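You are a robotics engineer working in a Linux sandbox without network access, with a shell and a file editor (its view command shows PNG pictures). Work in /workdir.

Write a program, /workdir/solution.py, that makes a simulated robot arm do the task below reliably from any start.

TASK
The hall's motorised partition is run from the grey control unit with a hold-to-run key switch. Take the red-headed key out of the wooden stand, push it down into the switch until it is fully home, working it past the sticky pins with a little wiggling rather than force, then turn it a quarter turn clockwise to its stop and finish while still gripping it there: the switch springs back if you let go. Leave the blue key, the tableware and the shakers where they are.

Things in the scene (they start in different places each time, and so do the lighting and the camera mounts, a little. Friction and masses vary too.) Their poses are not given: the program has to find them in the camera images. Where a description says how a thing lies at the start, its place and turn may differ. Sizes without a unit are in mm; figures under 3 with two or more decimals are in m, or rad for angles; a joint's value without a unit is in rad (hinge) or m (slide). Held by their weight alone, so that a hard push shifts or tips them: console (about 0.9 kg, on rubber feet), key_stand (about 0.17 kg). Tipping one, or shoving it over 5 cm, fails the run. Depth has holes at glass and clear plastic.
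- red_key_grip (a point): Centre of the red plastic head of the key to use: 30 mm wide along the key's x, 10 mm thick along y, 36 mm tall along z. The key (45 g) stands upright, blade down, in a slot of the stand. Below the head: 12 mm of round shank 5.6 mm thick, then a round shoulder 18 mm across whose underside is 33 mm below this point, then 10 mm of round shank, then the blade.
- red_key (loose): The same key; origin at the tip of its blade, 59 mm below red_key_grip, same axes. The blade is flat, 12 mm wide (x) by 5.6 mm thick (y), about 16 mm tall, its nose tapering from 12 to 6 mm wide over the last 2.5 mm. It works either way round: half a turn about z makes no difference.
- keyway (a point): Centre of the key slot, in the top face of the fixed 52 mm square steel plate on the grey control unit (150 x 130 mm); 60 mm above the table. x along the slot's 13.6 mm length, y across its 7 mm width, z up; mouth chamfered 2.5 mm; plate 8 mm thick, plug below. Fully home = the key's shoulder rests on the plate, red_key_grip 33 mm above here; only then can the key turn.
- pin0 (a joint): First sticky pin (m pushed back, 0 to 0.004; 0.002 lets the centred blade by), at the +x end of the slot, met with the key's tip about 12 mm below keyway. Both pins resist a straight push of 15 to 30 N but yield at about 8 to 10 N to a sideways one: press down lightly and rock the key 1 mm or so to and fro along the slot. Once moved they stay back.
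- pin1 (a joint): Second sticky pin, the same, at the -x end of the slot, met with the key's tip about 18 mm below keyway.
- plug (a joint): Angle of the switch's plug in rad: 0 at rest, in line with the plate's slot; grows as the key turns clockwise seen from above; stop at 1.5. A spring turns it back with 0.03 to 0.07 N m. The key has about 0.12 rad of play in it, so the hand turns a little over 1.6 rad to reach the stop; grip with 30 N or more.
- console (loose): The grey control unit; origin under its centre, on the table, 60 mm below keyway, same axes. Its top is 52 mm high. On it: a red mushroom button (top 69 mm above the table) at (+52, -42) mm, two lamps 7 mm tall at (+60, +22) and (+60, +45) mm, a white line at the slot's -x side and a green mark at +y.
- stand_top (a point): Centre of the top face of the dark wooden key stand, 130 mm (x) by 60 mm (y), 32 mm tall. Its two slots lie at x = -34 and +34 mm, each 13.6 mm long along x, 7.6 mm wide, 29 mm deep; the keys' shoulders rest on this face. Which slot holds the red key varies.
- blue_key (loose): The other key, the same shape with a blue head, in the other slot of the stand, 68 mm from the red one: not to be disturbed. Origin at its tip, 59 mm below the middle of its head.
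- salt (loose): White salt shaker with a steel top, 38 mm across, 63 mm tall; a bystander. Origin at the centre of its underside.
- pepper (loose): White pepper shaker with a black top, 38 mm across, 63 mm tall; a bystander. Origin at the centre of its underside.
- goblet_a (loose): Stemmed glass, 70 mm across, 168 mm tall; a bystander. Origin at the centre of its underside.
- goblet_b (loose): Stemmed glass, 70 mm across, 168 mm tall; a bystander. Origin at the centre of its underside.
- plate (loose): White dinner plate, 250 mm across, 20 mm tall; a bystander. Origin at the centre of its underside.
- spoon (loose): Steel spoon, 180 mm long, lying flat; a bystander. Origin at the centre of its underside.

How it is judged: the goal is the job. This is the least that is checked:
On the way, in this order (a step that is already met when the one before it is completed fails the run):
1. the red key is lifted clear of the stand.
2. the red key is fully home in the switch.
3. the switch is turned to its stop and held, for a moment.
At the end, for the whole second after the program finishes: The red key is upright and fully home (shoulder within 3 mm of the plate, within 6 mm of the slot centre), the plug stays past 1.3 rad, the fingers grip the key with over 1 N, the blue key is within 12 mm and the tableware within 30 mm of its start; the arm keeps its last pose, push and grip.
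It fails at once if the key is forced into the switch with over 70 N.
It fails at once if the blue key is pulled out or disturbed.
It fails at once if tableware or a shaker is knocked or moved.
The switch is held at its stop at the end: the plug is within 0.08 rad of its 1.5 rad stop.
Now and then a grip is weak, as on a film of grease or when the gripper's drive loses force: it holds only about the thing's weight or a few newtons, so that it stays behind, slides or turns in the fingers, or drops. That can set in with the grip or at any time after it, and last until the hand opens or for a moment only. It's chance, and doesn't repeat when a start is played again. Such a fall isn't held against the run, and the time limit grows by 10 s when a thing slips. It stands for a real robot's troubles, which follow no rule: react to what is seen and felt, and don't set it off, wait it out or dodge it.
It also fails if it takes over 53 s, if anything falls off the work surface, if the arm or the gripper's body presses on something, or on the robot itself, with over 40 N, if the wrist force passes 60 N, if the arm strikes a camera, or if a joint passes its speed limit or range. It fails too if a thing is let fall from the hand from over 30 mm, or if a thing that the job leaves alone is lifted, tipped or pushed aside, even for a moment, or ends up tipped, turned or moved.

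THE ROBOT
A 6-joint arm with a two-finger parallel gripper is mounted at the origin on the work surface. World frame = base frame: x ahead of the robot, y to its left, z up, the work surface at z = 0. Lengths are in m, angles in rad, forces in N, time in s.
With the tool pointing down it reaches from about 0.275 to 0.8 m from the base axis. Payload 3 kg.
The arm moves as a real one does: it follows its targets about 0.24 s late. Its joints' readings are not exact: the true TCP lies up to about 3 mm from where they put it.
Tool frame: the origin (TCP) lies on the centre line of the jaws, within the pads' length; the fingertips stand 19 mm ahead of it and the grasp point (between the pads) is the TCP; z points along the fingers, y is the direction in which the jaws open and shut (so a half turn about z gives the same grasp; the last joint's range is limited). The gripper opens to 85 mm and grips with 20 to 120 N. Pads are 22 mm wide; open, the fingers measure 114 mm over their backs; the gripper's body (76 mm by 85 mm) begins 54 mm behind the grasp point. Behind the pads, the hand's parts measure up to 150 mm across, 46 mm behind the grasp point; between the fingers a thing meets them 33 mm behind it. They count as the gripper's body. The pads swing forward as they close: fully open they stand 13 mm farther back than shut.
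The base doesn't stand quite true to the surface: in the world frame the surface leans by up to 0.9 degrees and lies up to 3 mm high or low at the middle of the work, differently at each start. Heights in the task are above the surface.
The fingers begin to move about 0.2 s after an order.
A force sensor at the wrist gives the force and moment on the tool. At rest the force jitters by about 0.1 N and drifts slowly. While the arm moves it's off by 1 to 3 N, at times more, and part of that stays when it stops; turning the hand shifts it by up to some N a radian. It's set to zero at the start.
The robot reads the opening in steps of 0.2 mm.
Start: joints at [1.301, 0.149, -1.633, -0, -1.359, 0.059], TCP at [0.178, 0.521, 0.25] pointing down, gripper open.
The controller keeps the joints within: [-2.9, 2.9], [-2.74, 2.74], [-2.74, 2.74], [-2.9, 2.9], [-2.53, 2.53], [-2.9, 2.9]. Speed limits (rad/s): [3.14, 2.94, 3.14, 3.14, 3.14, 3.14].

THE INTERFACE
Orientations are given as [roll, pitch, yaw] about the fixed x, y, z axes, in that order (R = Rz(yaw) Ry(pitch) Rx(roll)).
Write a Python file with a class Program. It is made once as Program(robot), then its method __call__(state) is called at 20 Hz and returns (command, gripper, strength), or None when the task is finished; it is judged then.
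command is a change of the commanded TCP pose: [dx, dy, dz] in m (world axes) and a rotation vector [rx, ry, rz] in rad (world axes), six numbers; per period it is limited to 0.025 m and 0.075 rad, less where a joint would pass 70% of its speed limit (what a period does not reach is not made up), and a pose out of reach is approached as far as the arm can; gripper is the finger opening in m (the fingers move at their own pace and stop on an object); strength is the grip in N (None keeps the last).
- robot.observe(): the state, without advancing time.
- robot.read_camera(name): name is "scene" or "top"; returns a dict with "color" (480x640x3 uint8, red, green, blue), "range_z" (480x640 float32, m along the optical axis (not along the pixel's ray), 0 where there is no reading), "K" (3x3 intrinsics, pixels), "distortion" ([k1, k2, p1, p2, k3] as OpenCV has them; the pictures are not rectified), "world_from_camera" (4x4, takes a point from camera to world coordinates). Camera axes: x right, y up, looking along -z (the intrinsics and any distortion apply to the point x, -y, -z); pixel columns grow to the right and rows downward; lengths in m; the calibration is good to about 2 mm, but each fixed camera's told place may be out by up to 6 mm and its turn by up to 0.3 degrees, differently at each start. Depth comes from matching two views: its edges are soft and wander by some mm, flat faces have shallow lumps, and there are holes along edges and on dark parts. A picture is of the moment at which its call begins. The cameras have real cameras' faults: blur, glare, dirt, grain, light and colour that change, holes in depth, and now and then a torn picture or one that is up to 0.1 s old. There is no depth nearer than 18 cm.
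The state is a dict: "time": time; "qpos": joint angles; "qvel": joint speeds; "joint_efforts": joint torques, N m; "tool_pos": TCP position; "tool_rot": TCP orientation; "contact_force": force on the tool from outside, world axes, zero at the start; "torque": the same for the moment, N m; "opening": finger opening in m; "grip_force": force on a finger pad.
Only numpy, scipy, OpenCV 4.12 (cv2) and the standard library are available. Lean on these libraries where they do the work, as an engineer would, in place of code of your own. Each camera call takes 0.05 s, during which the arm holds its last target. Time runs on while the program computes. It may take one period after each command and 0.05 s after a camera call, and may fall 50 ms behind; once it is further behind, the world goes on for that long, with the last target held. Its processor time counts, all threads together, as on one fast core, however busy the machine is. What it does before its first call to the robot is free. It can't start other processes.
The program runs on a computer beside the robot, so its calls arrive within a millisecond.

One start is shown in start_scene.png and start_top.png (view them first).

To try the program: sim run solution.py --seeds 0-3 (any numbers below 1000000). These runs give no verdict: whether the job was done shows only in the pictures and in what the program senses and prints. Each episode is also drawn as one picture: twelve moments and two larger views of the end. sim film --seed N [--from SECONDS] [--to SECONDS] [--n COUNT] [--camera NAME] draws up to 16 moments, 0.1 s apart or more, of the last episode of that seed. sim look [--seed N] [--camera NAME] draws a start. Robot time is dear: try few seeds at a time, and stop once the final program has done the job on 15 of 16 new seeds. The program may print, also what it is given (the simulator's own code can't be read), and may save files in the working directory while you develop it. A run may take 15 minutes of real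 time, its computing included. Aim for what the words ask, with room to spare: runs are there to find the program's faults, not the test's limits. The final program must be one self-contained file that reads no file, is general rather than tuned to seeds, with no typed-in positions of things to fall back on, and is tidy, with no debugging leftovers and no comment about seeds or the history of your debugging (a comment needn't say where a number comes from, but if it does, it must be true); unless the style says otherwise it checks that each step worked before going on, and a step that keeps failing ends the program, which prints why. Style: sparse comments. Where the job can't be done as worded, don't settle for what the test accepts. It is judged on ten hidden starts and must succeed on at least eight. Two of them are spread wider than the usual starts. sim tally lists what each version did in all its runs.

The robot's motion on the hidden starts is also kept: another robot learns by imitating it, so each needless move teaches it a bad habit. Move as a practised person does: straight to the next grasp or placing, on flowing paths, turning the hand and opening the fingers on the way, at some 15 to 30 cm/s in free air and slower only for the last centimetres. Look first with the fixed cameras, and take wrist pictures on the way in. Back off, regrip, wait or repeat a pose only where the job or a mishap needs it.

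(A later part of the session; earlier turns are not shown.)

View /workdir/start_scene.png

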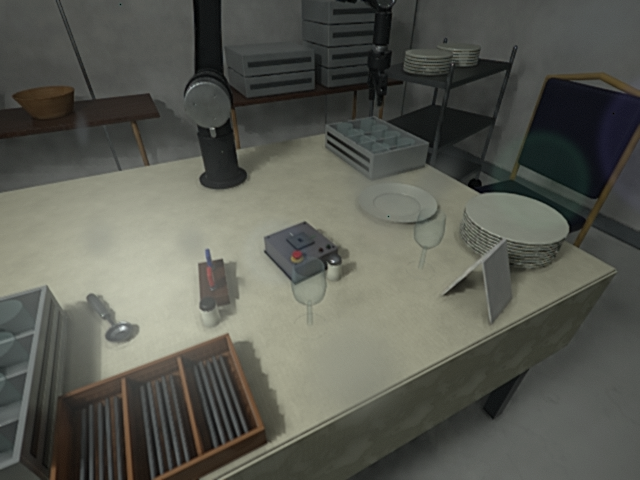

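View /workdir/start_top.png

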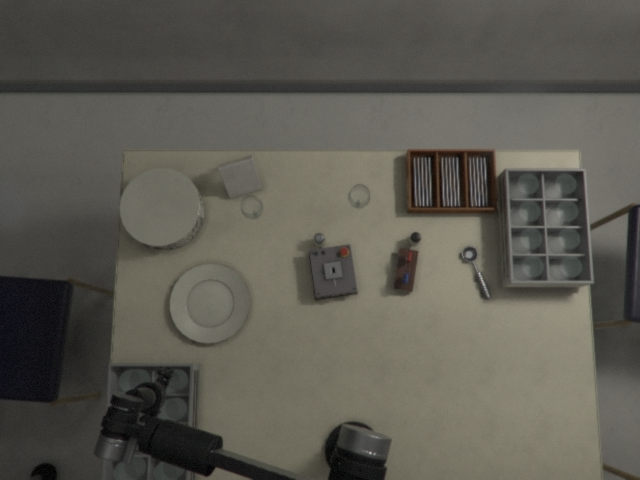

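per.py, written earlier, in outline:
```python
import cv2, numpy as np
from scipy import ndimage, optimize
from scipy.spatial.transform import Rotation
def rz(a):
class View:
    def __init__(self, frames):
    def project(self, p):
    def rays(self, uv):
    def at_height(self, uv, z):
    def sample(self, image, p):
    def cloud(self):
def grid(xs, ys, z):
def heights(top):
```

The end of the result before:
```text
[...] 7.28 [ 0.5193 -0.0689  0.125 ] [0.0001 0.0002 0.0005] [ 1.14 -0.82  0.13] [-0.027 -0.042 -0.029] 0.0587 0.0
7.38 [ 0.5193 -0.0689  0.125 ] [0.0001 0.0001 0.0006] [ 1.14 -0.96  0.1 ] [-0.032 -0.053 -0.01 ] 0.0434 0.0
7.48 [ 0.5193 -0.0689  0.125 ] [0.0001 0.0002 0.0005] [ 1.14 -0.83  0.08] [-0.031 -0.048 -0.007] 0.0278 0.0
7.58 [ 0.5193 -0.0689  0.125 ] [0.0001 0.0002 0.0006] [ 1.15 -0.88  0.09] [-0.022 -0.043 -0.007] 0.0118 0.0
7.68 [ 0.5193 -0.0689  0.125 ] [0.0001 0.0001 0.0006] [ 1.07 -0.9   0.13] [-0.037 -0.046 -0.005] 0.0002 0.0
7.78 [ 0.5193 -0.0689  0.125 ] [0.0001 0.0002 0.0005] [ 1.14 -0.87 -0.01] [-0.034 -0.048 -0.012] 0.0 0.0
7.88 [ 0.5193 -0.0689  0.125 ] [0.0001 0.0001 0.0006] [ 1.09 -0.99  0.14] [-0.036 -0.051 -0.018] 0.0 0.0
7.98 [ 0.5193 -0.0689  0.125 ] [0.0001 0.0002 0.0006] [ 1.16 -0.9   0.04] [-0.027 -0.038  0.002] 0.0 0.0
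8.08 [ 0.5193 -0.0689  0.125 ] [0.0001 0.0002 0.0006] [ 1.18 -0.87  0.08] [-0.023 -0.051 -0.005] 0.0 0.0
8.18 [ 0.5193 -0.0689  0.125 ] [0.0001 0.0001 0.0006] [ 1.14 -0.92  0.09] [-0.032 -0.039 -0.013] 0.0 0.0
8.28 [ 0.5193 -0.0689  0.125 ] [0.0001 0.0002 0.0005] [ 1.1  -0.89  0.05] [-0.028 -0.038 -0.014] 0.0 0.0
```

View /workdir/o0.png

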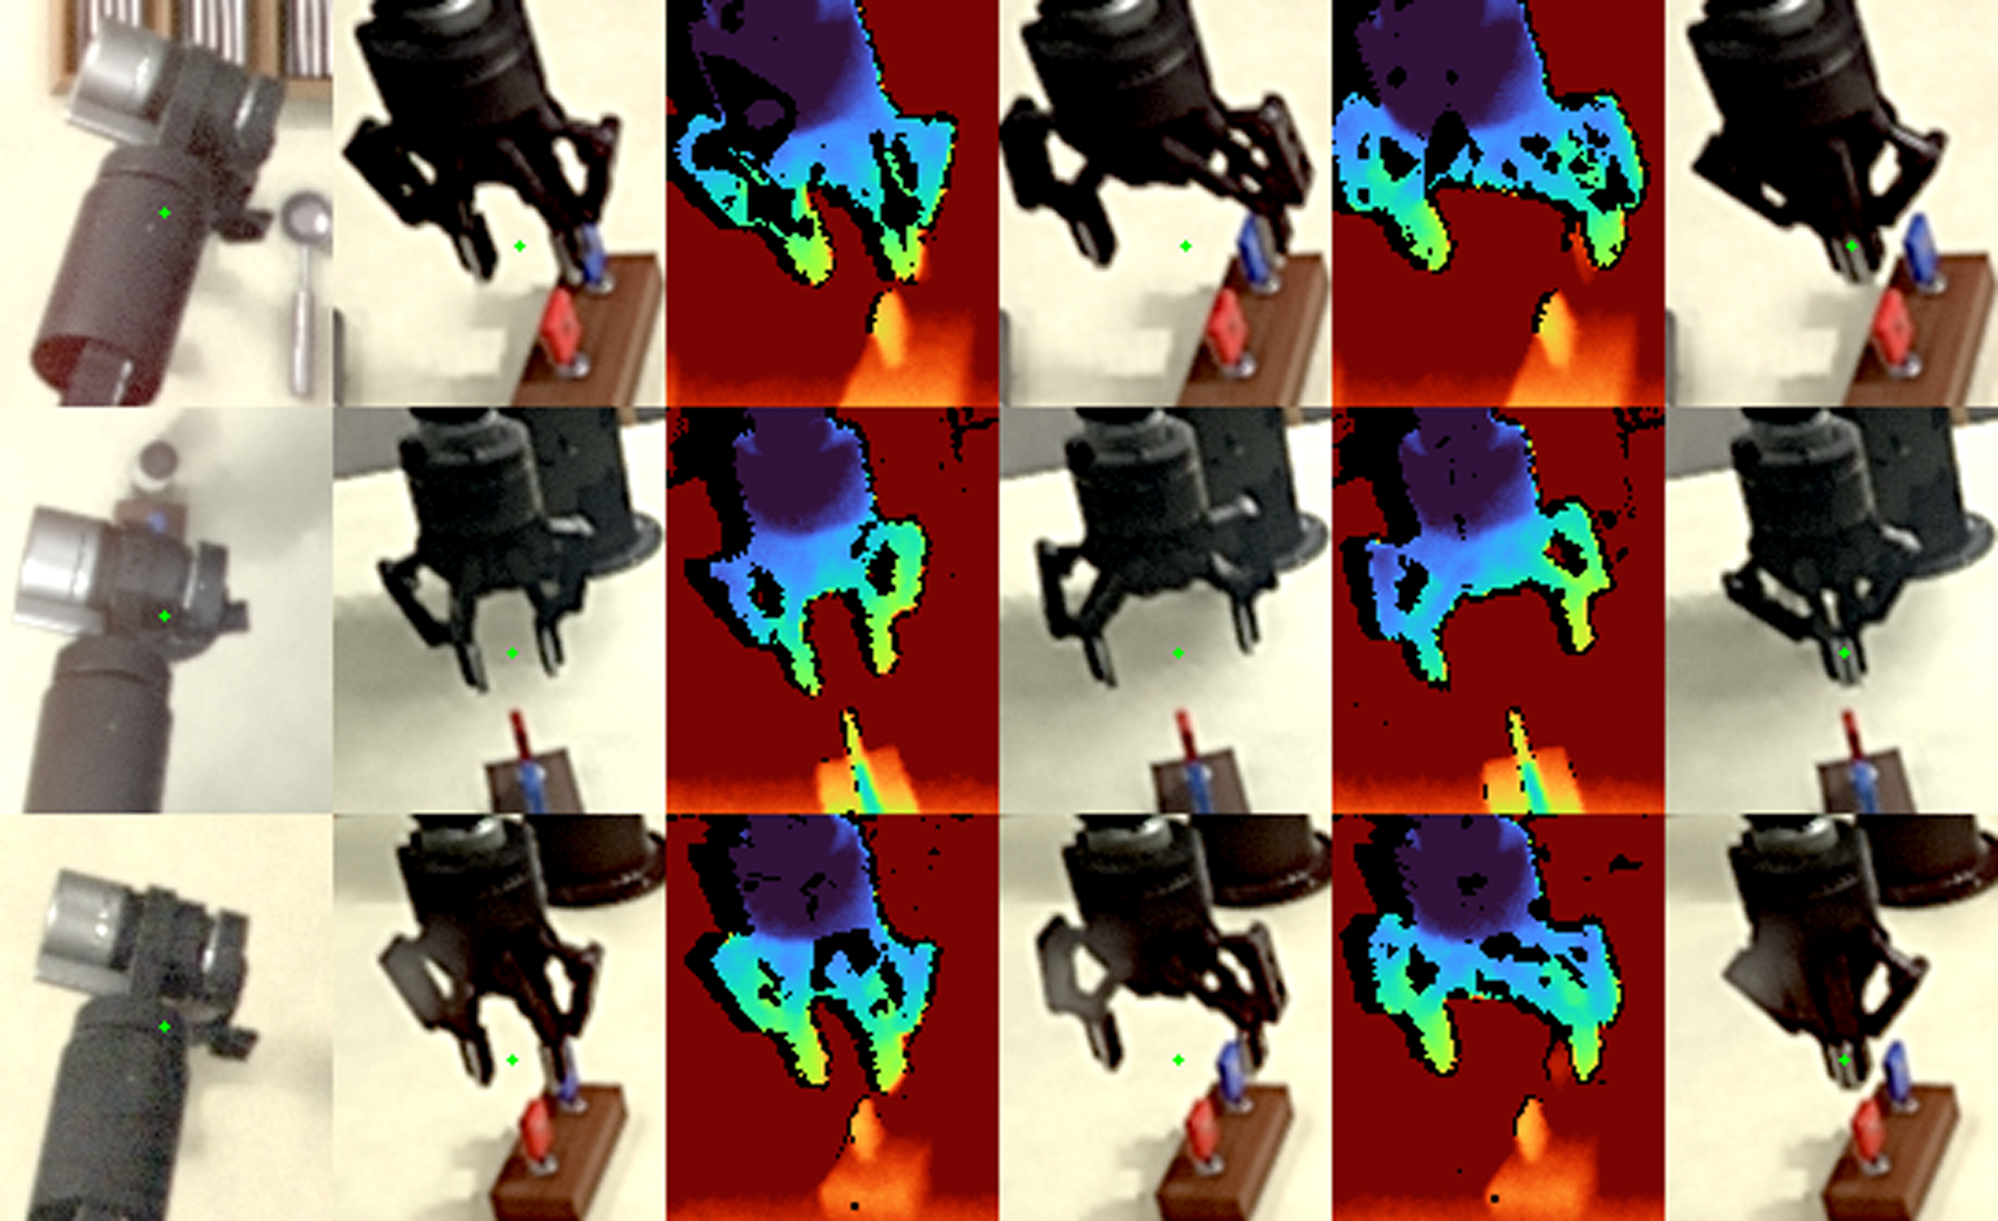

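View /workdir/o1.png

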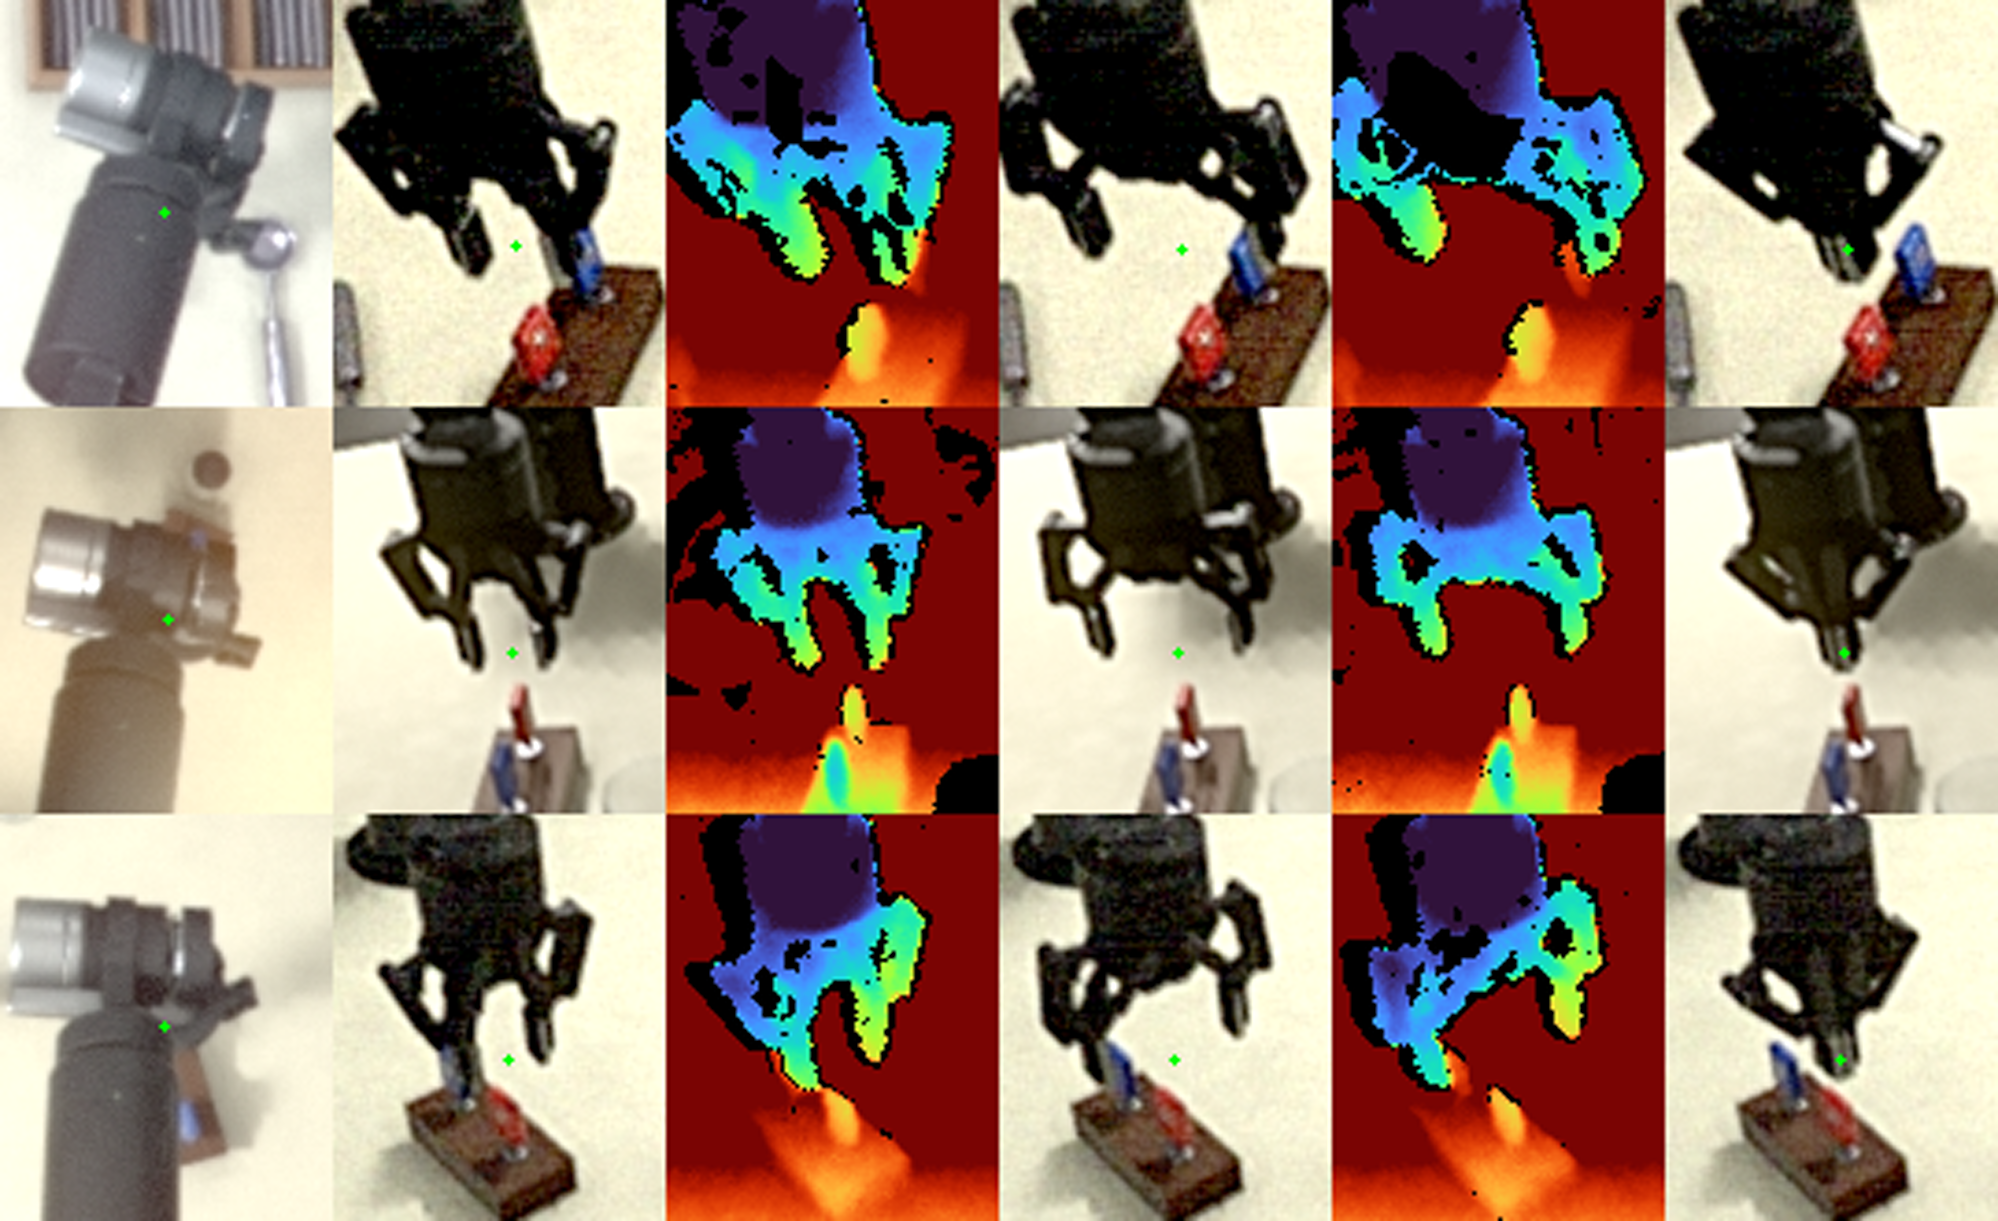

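```bash
cd /workdir; cat > fit.py <<'E'
from per import *
from itertools import product

def box(centre, size):
    return np.array(centre) + np.array(list(product((-.5, .5), repeat=3))) * size

def drum(x, y, radius, z0, z1, n=10):
    a = np.arange(n) * 2 * np.pi / n
    return np.array([[x + radius * np.cos(t), y + radius * np.sin(t), z] for z in (z0, z1) for t in a])

def block(x, y, z0, z1):
    """A box as its outline, one side face and its top, so that each face seen gets its own colour."""
    return [box((0, 0, (z0 + z1) / 2), (x, y, z1 - z0)), box((0, 0, z1), (x, y, 0))]

def coverage(corners, pixels, blur, grow=0.0):
    hull = cv2.convexHull(corners.astype(np.float32))[:, 0]
    edge = np.roll(hull, -1, 0) - hull
    length = np.linalg.norm(edge, axis=1) + 1e-6
    normal = edge[:, ::-1] * np.float32([1, -1]) / length[:, None]
    d = normal @ pixels.T - (normal * hull).sum(1)[:, None]
    return 0.5 - 0.5 * np.tanh((d.max(0) - np.float32(grow)) / np.float32(blur))

def pixels_near(corners, margin):
    mask = np.zeros((480, 640), np.uint8)
    for c in corners:
        hull = cv2.convexHull(np.round(c).astype(np.int32))
        cv2.fillConvexPoly(mask, hull, 1)
        cv2.polylines(mask, [hull], True, 1, 2 * margin)
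    v, u = np.nonzero(mask)
    return u, v

def match(features, colors, x, steps, rounds):
    """Gauss-Newton on pose x; colours of the regions solved linearly; outliers weighted down."""
    w = np.ones((len(colors), 1), np.float32)
    for _ in range(rounds):
        F = features(x)
        A = F * w
        inverse = np.linalg.inv((A.T @ A).astype(float) + 1e-2 * np.eye(F.shape[1])).astype(np.float32)
        paint = inverse @ (A.T @ (colors * w))
        r = colors - F @ paint
        J = [(features(x + d) - F) @ paint * w for d in np.diag(steps)]
        J = np.array([(j - A @ (inverse @ (A.T @ j))).ravel() for j in J])
        dx = np.linalg.lstsq((J @ J.T).astype(float), J @ (r * w).ravel(), rcond=None)[0]
        x = x + np.clip(dx, -25, 25) * steps
        e = np.linalg.norm(r, axis=1, keepdims=True)
        w = 1 / np.sqrt(1 + (e / (3 * np.median(e) + 1e-3)) ** 2)
    return x, F @ paint, 1 - (r ** 2).sum() / ((colors - colors.mean(0)) ** 2).sum()

def faces(x, y, z0, z1, eye):
    sx, sy = np.sign(eye[:2])
    return [box((0, 0, (z0 + z1) / 2), (x, y, z1 - z0)), box((sx * x / 2, 0, (z0 + z1) / 2), (0, y, z1 - z0)), box((0, 0, z1), (x, y, 0))]

def console_parts(eye):
    return faces(.15, .13, .002, .052, eye) + [box((-.038, 0, .052), (.018, .003, 0))] + faces(.052, .052, .052, .06, eye) + [
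        box((0, 0, .0595), (.016, .0095, 0)), drum(.06, .022, .005, .052, .059, 6), drum(.06, .045, .005, .052, .059, 6),
        drum(.052, -.042, .016, .052, .056), drum(.052, -.042, .012, .061, .069)]

def stand_parts(eye):
    parts = faces(.13, .06, 0, .032, eye)
    for x in np.array([-.034, .034]) * np.sign(eye[0]):
        parts += [drum(x, 0, .009, .032, .035, 8), box((x, 0, .065), (.03, .01, .036))]
    return parts

def fit_object(view, model, pose, level, blurs, dbg=None):
    pose = np.array(pose, float)
    parts = model((view.t - [*pose[:2], 0]) @ rz(pose[2]))
    cuts = np.cumsum([len(p) for p in parts])[:-1]
    points = np.vstack(parts)
    outline = lambda x: np.split(view.project(points @ rz(x[2]).T + [x[0], x[1], level]), cuts)
    for blur in blurs:
        u, v = pixels_near(outline(pose), int(2 + 2.5 * blur))
        if blur > 1:
            keep = (u % 2 == 0) & (v % 2 == 0); u, v = u[keep], v[keep]
        pixels = np.c_[u, v].astype(np.float32)
        image = cv2.GaussianBlur(view.color, (0, 0), blur) if blur > 1 else view.color
        a = np.arctan2(v - v.mean(), u - u.mean())
        table = np.array([f(k * a) for k in (1, 2, 3) for f in (np.cos, np.sin)] + [a * 0 + 1], np.float32)
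        def features(x):
            rows, left = [], 1
            for c in outline(x)[::-1]:
                rows.append(left * coverage(c, pixels, 1.2 * blur))
                left = left - rows[-1]
            return np.vstack([rows, table * left]).T
        pose, drawn, score = match(features, image[v, u], pose, np.array([3e-4, 3e-4, 4e-3]), 5)
    if dbg is not None: dbg.append((view.color,u,v,drawn))
    return pose, score

DIM=dict(tip=.019,padt=.0075,fb=.0145,fw=.0135,tw=.0075,iw=.0185,cw=.0125,pin=.005,R=.0375,bz=.06,fz=.012, palm=.036)
def hand_parts(opening,D=DIM):
    swing = np.arcsin((opening / 2 - .0055) / .0575)
    A = np.array([.0132, -.0832]); B = A + .0575 * np.array([np.sin(swing), np.cos(swing)])
    C = B + [.018, -.0065]; E = np.array([.0306, -.0892]); F = E + rz(.7 - swing)[:2, :2] @ [.0315, -.0038]
    inner, tip = opening / 2, B[1] + .026+D['tip']
    def bar(p, q, w):
        return np.array([[x, *(e + D['pin'] * np.array([np.cos(a), np.sin(a)]))] for x in (-w, w) for e in (p, q) for a in np.arange(6) * np.pi / 3])
    pad = box((0, inner + D['padt'] / 2, tip - .019), (.022, D['padt'], .038))
    back = np.array([[x*D['tw'], inner + y, z] for x in (-1, 1) for y, z in ((.005, B[1]), (D['fb'], B[1]), (D['fb'], tip - D['fz']), (.005, tip - .002))])
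    finger = [pad, back, bar(A, B, D['iw']), bar(B, C, D['fw']), bar(C, F, D['cw']), bar(E, F, D['cw'])]
    body=np.vstack([drum(0, 0, D['R'], -.15, -.105,16),box((0,0,-.08),(2*D['bz']*.33,2*D['palm'],.02))])
    return finger + [p * [1, -1, 1] for p in finger] + [body]

def fit_hand(view, empty, pos, rot, opening, D=DIM, dbg=None, x0=None):
    parts = hand_parts(opening,D)
    cuts = np.cumsum([len(p) for p in parts])[:-1]
    points = np.vstack(parts) @ rot.T + pos
    ray = (pos - view.t) / np.linalg.norm(pos - view.t)
    side = np.cross(ray, [0, 0, 1]); side /= np.linalg.norm(side)
    across = np.array([side, np.cross(side, ray)])
    outline = lambda x: np.split(view.project(points + x[:2] @ across), cuts)
    x = np.zeros(3) if x0 is None else x0
    for blur in (2.5, .8) if x0 is None else (.8,):
        o=outline(x)
        u, v = pixels_near(o[:-1], int(2 + 2 * blur))
        if blur > 1:
            keep = (u % 2 == 0) & (v % 2 == 0); u, v = u[keep], v[keep]
        pixels = np.c_[u, v].astype(np.float32)
        now, before = [(cv2.GaussianBlur(i, (0, 0), blur) if blur > 1 else i)[v, u].mean(1) for i in (view.color, empty.color)]
        du,dv=(pixels-pixels.mean(0)).T/30
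        behind = before/100 * np.array([du*0+1, du, dv, du*du, du*dv, dv*dv])
        def features(x):
            c = [coverage(c, pixels, 1.2 * blur, x[2]) for c in outline(x)]
            hand = np.max(c, 0); pads=np.maximum(c[0],c[6])
            return np.vstack([hand,pads, behind * (1 - hand)]).T
        x, drawn, score = match(features, now[:, None], x, np.array([3e-4, 3e-4, .05]), 5)
    if dbg is not None: dbg.append((view.color,u,v,drawn))
    return x, score, across, ray

def show(dbg,name,cols=4,S=110,f=2.2):
    T=[]
    for im,u,v,dr in dbg:
        a=im.copy();a[v,u]=dr;cu,cv=int(u.mean()),int(v.mean());sl=np.s_[cv-S//2:cv+S//2,cu-S//2:cu+S//2]
        t=np.hstack([im[sl],a[sl]]);T.append((np.clip(t/np.percentile(t,92),0,1)**.7*255).astype(np.uint8)[...,::-1])
    while len(T)%cols:T.append(T[0]*0)
    cv2.imwrite(name,cv2.resize(np.vstack([np.hstack(T[i:i+cols]) for i in range(0,len(T),cols)]),None,fx=f,fy=f,interpolation=cv2.INTER_CUBIC))
E
cat > v5.py <<'E'
from fit import *
import pickle,time,glob
np.set_printoptions(precision=4,suppress=True,linewidth=200)
dbg=[]
for k in range(8):
    d=pickle.load(open(f'data/c{k}.pkl','rb'))
    top=View(d['top']);sc=View(d['scene']);h,ok,pl=heights(top);_,_,ps=heights(sc)
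    c=find_box(top,h,(.15,.13),.036,.08,.052);s=find_box(top,h,(.13,.06),.016,.1,.032);t=time.process_time()
    o=[]
    for m,b in((console_parts,c),(stand_parts,s)):
        p,q=fit_object(top,m,b[1:],0,(2,.8),dbg)
        p2,q2=fit_object(sc,m,p,ps@[p[0],p[1],1],(4,2,.8),dbg)
        o+=[p,round(q,2),(p2-p)*[1e3,1e3,57.3],round(q2,2)]
    print(k,*o,time.process_time()-t)
show(dbg,'o0.png',S=90,f=2.7)
dbg=[]
for f in sorted(glob.glob('d2/*')):
    D,log,c,b,k=pickle.load(open(f,'rb'));e=View(D[0]['scene'])
    for d in D[1:]:
        st=d['st'];t=time.process_time()
        x,s,_,_=fit_hand(View(d['scene']),e,st['tool_pos'],Rotation.from_euler('xyz',st['tool_rot']).as_matrix(),st['opening'],dbg=dbg)
        print(x*[1e3,1e3,1],s,time.process_time()-t)
show(dbg,'o1.png',3,S=100,f=3)
E
OMP_NUM_THREADS=1 python3 v5.py
```

View /workdir/o0.png

View /workdir/o1.png

```text
0 [0.4227 0.1317 0.0777] 0.67 [ 5.5187  2.6874 -0.2735] 0.73 [ 0.583  -0.2493 -0.4045] 0.93 [ 2.7582  6.2483 -0.2987] 0.84 0.13644577200000008
1 [ 0.6281  0.1785 -0.4038] 0.87 [-6.0309  0.1432 -0.4338] 0.88 [ 0.4523 -0.1333 -0.5313] 0.94 [-6.6601  1.8383  0.603 ] 0.93 0.13368085099999982
2 [ 0.6672  0.2074 -0.4855] 0.83 [-2.6197 -1.5805 -1.5366] 0.9 [ 0.4824 -0.0795  0.2697] 0.94 [-4.2199 -2.8402 -1.1557] 0.9 0.13995212300000004
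3 [0.6122 0.1231 0.4593] 0.81 [ 10.8496 -14.9182   0.4852] 0.78 [ 0.4357 -0.1295 -0.1031] 0.92 [  8.0338 -13.8833  -0.5235] 0.87 0.1389131130000001
4 [ 0.4882  0.1644 -0.1189] 0.85 [8.0007 3.1889 0.0391] 0.87 [ 0.5371 -0.1325 -0.2039] 0.95 [3.394  4.3946 0.8981] 0.33 0.13763590300000006
5 [ 0.6597  0.1306 -0.2094] 0.82 [ 5.8767 -2.2814 -0.176 ] 0.81 [ 0.5756 -0.2553 -0.5459] 0.94 [ 8.7117 -3.2418  0.9955] 0.83 0.1406436339999999
6 [ 0.6631  0.0705 -0.4132] 0.81 [ 7.0132  2.434  -0.0923] 0.51 [ 0.4431 -0.1241 -0.3956] 0.87 [ 8.47   -0.8331  1.7466] 0.63 0.13758840300000008
7 [ 0.5847  0.0675 -0.267 ] 0.86 [ 2.591   1.7388 -0.2717] 0.83 [ 0.5242 -0.0777  0.3888] 0.92 [ 0.9609  2.4681 -0.314 ] 0.9 0.14030952400000007
[ 1.8887 -2.832  -0.511 ] 0.7751746 0.0414509169999997
[ 2.2378 -2.686  -0.5406] 0.7193502 0.03831345399999986
[ 1.2345 -2.7375 -0.6513] 0.7686111 0.036620024000000306
[-0.7476 -5.6738 -0.3422] 0.82297003 0.03626888400000006
[-0.8984 -5.8936 -0.4422] 0.81993747 0.037384263999999945
[-0.5805 -5.8811 -0.326 ] 0.7890083 0.036758925
[ 3.2161 -2.2732 -0.429 ] 0.7940017 0.03697171499999996
[ 3.0976 -2.4491 -0.5044] 0.761899 0.03638593400000012
[ 2.7909 -2.5835 -0.4853] 0.8251294 0.03532668300000008
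[-0.561  -1.0565 -0.5305] 0.7663952 0.03872562400000046
[-0.0925 -1.0717 -0.4393] 0.68157256 0.03876986400000071
[-1.3712 -1.2413 -0.7516] 0.692468 0.03776737400000041
[-0.3962  4.0341 -0.4213] 0.7972151 0.037141863999999636
[-0.3486  2.8505 -0.5392] 0.76202023 0.037163424000000056
[0.3508 4.4664 0.081 ] 0.85849875 0.0359683740000003
[-1.5974  4.7615 -0.4013] 0.8062749 0.03635150399999976
[-1.5591  5.3092 -0.4173] 0.78694785 0.03643909399999945
[-0.8059  5.467  -0.4484] 0.8450716 0.03459418400000036
```

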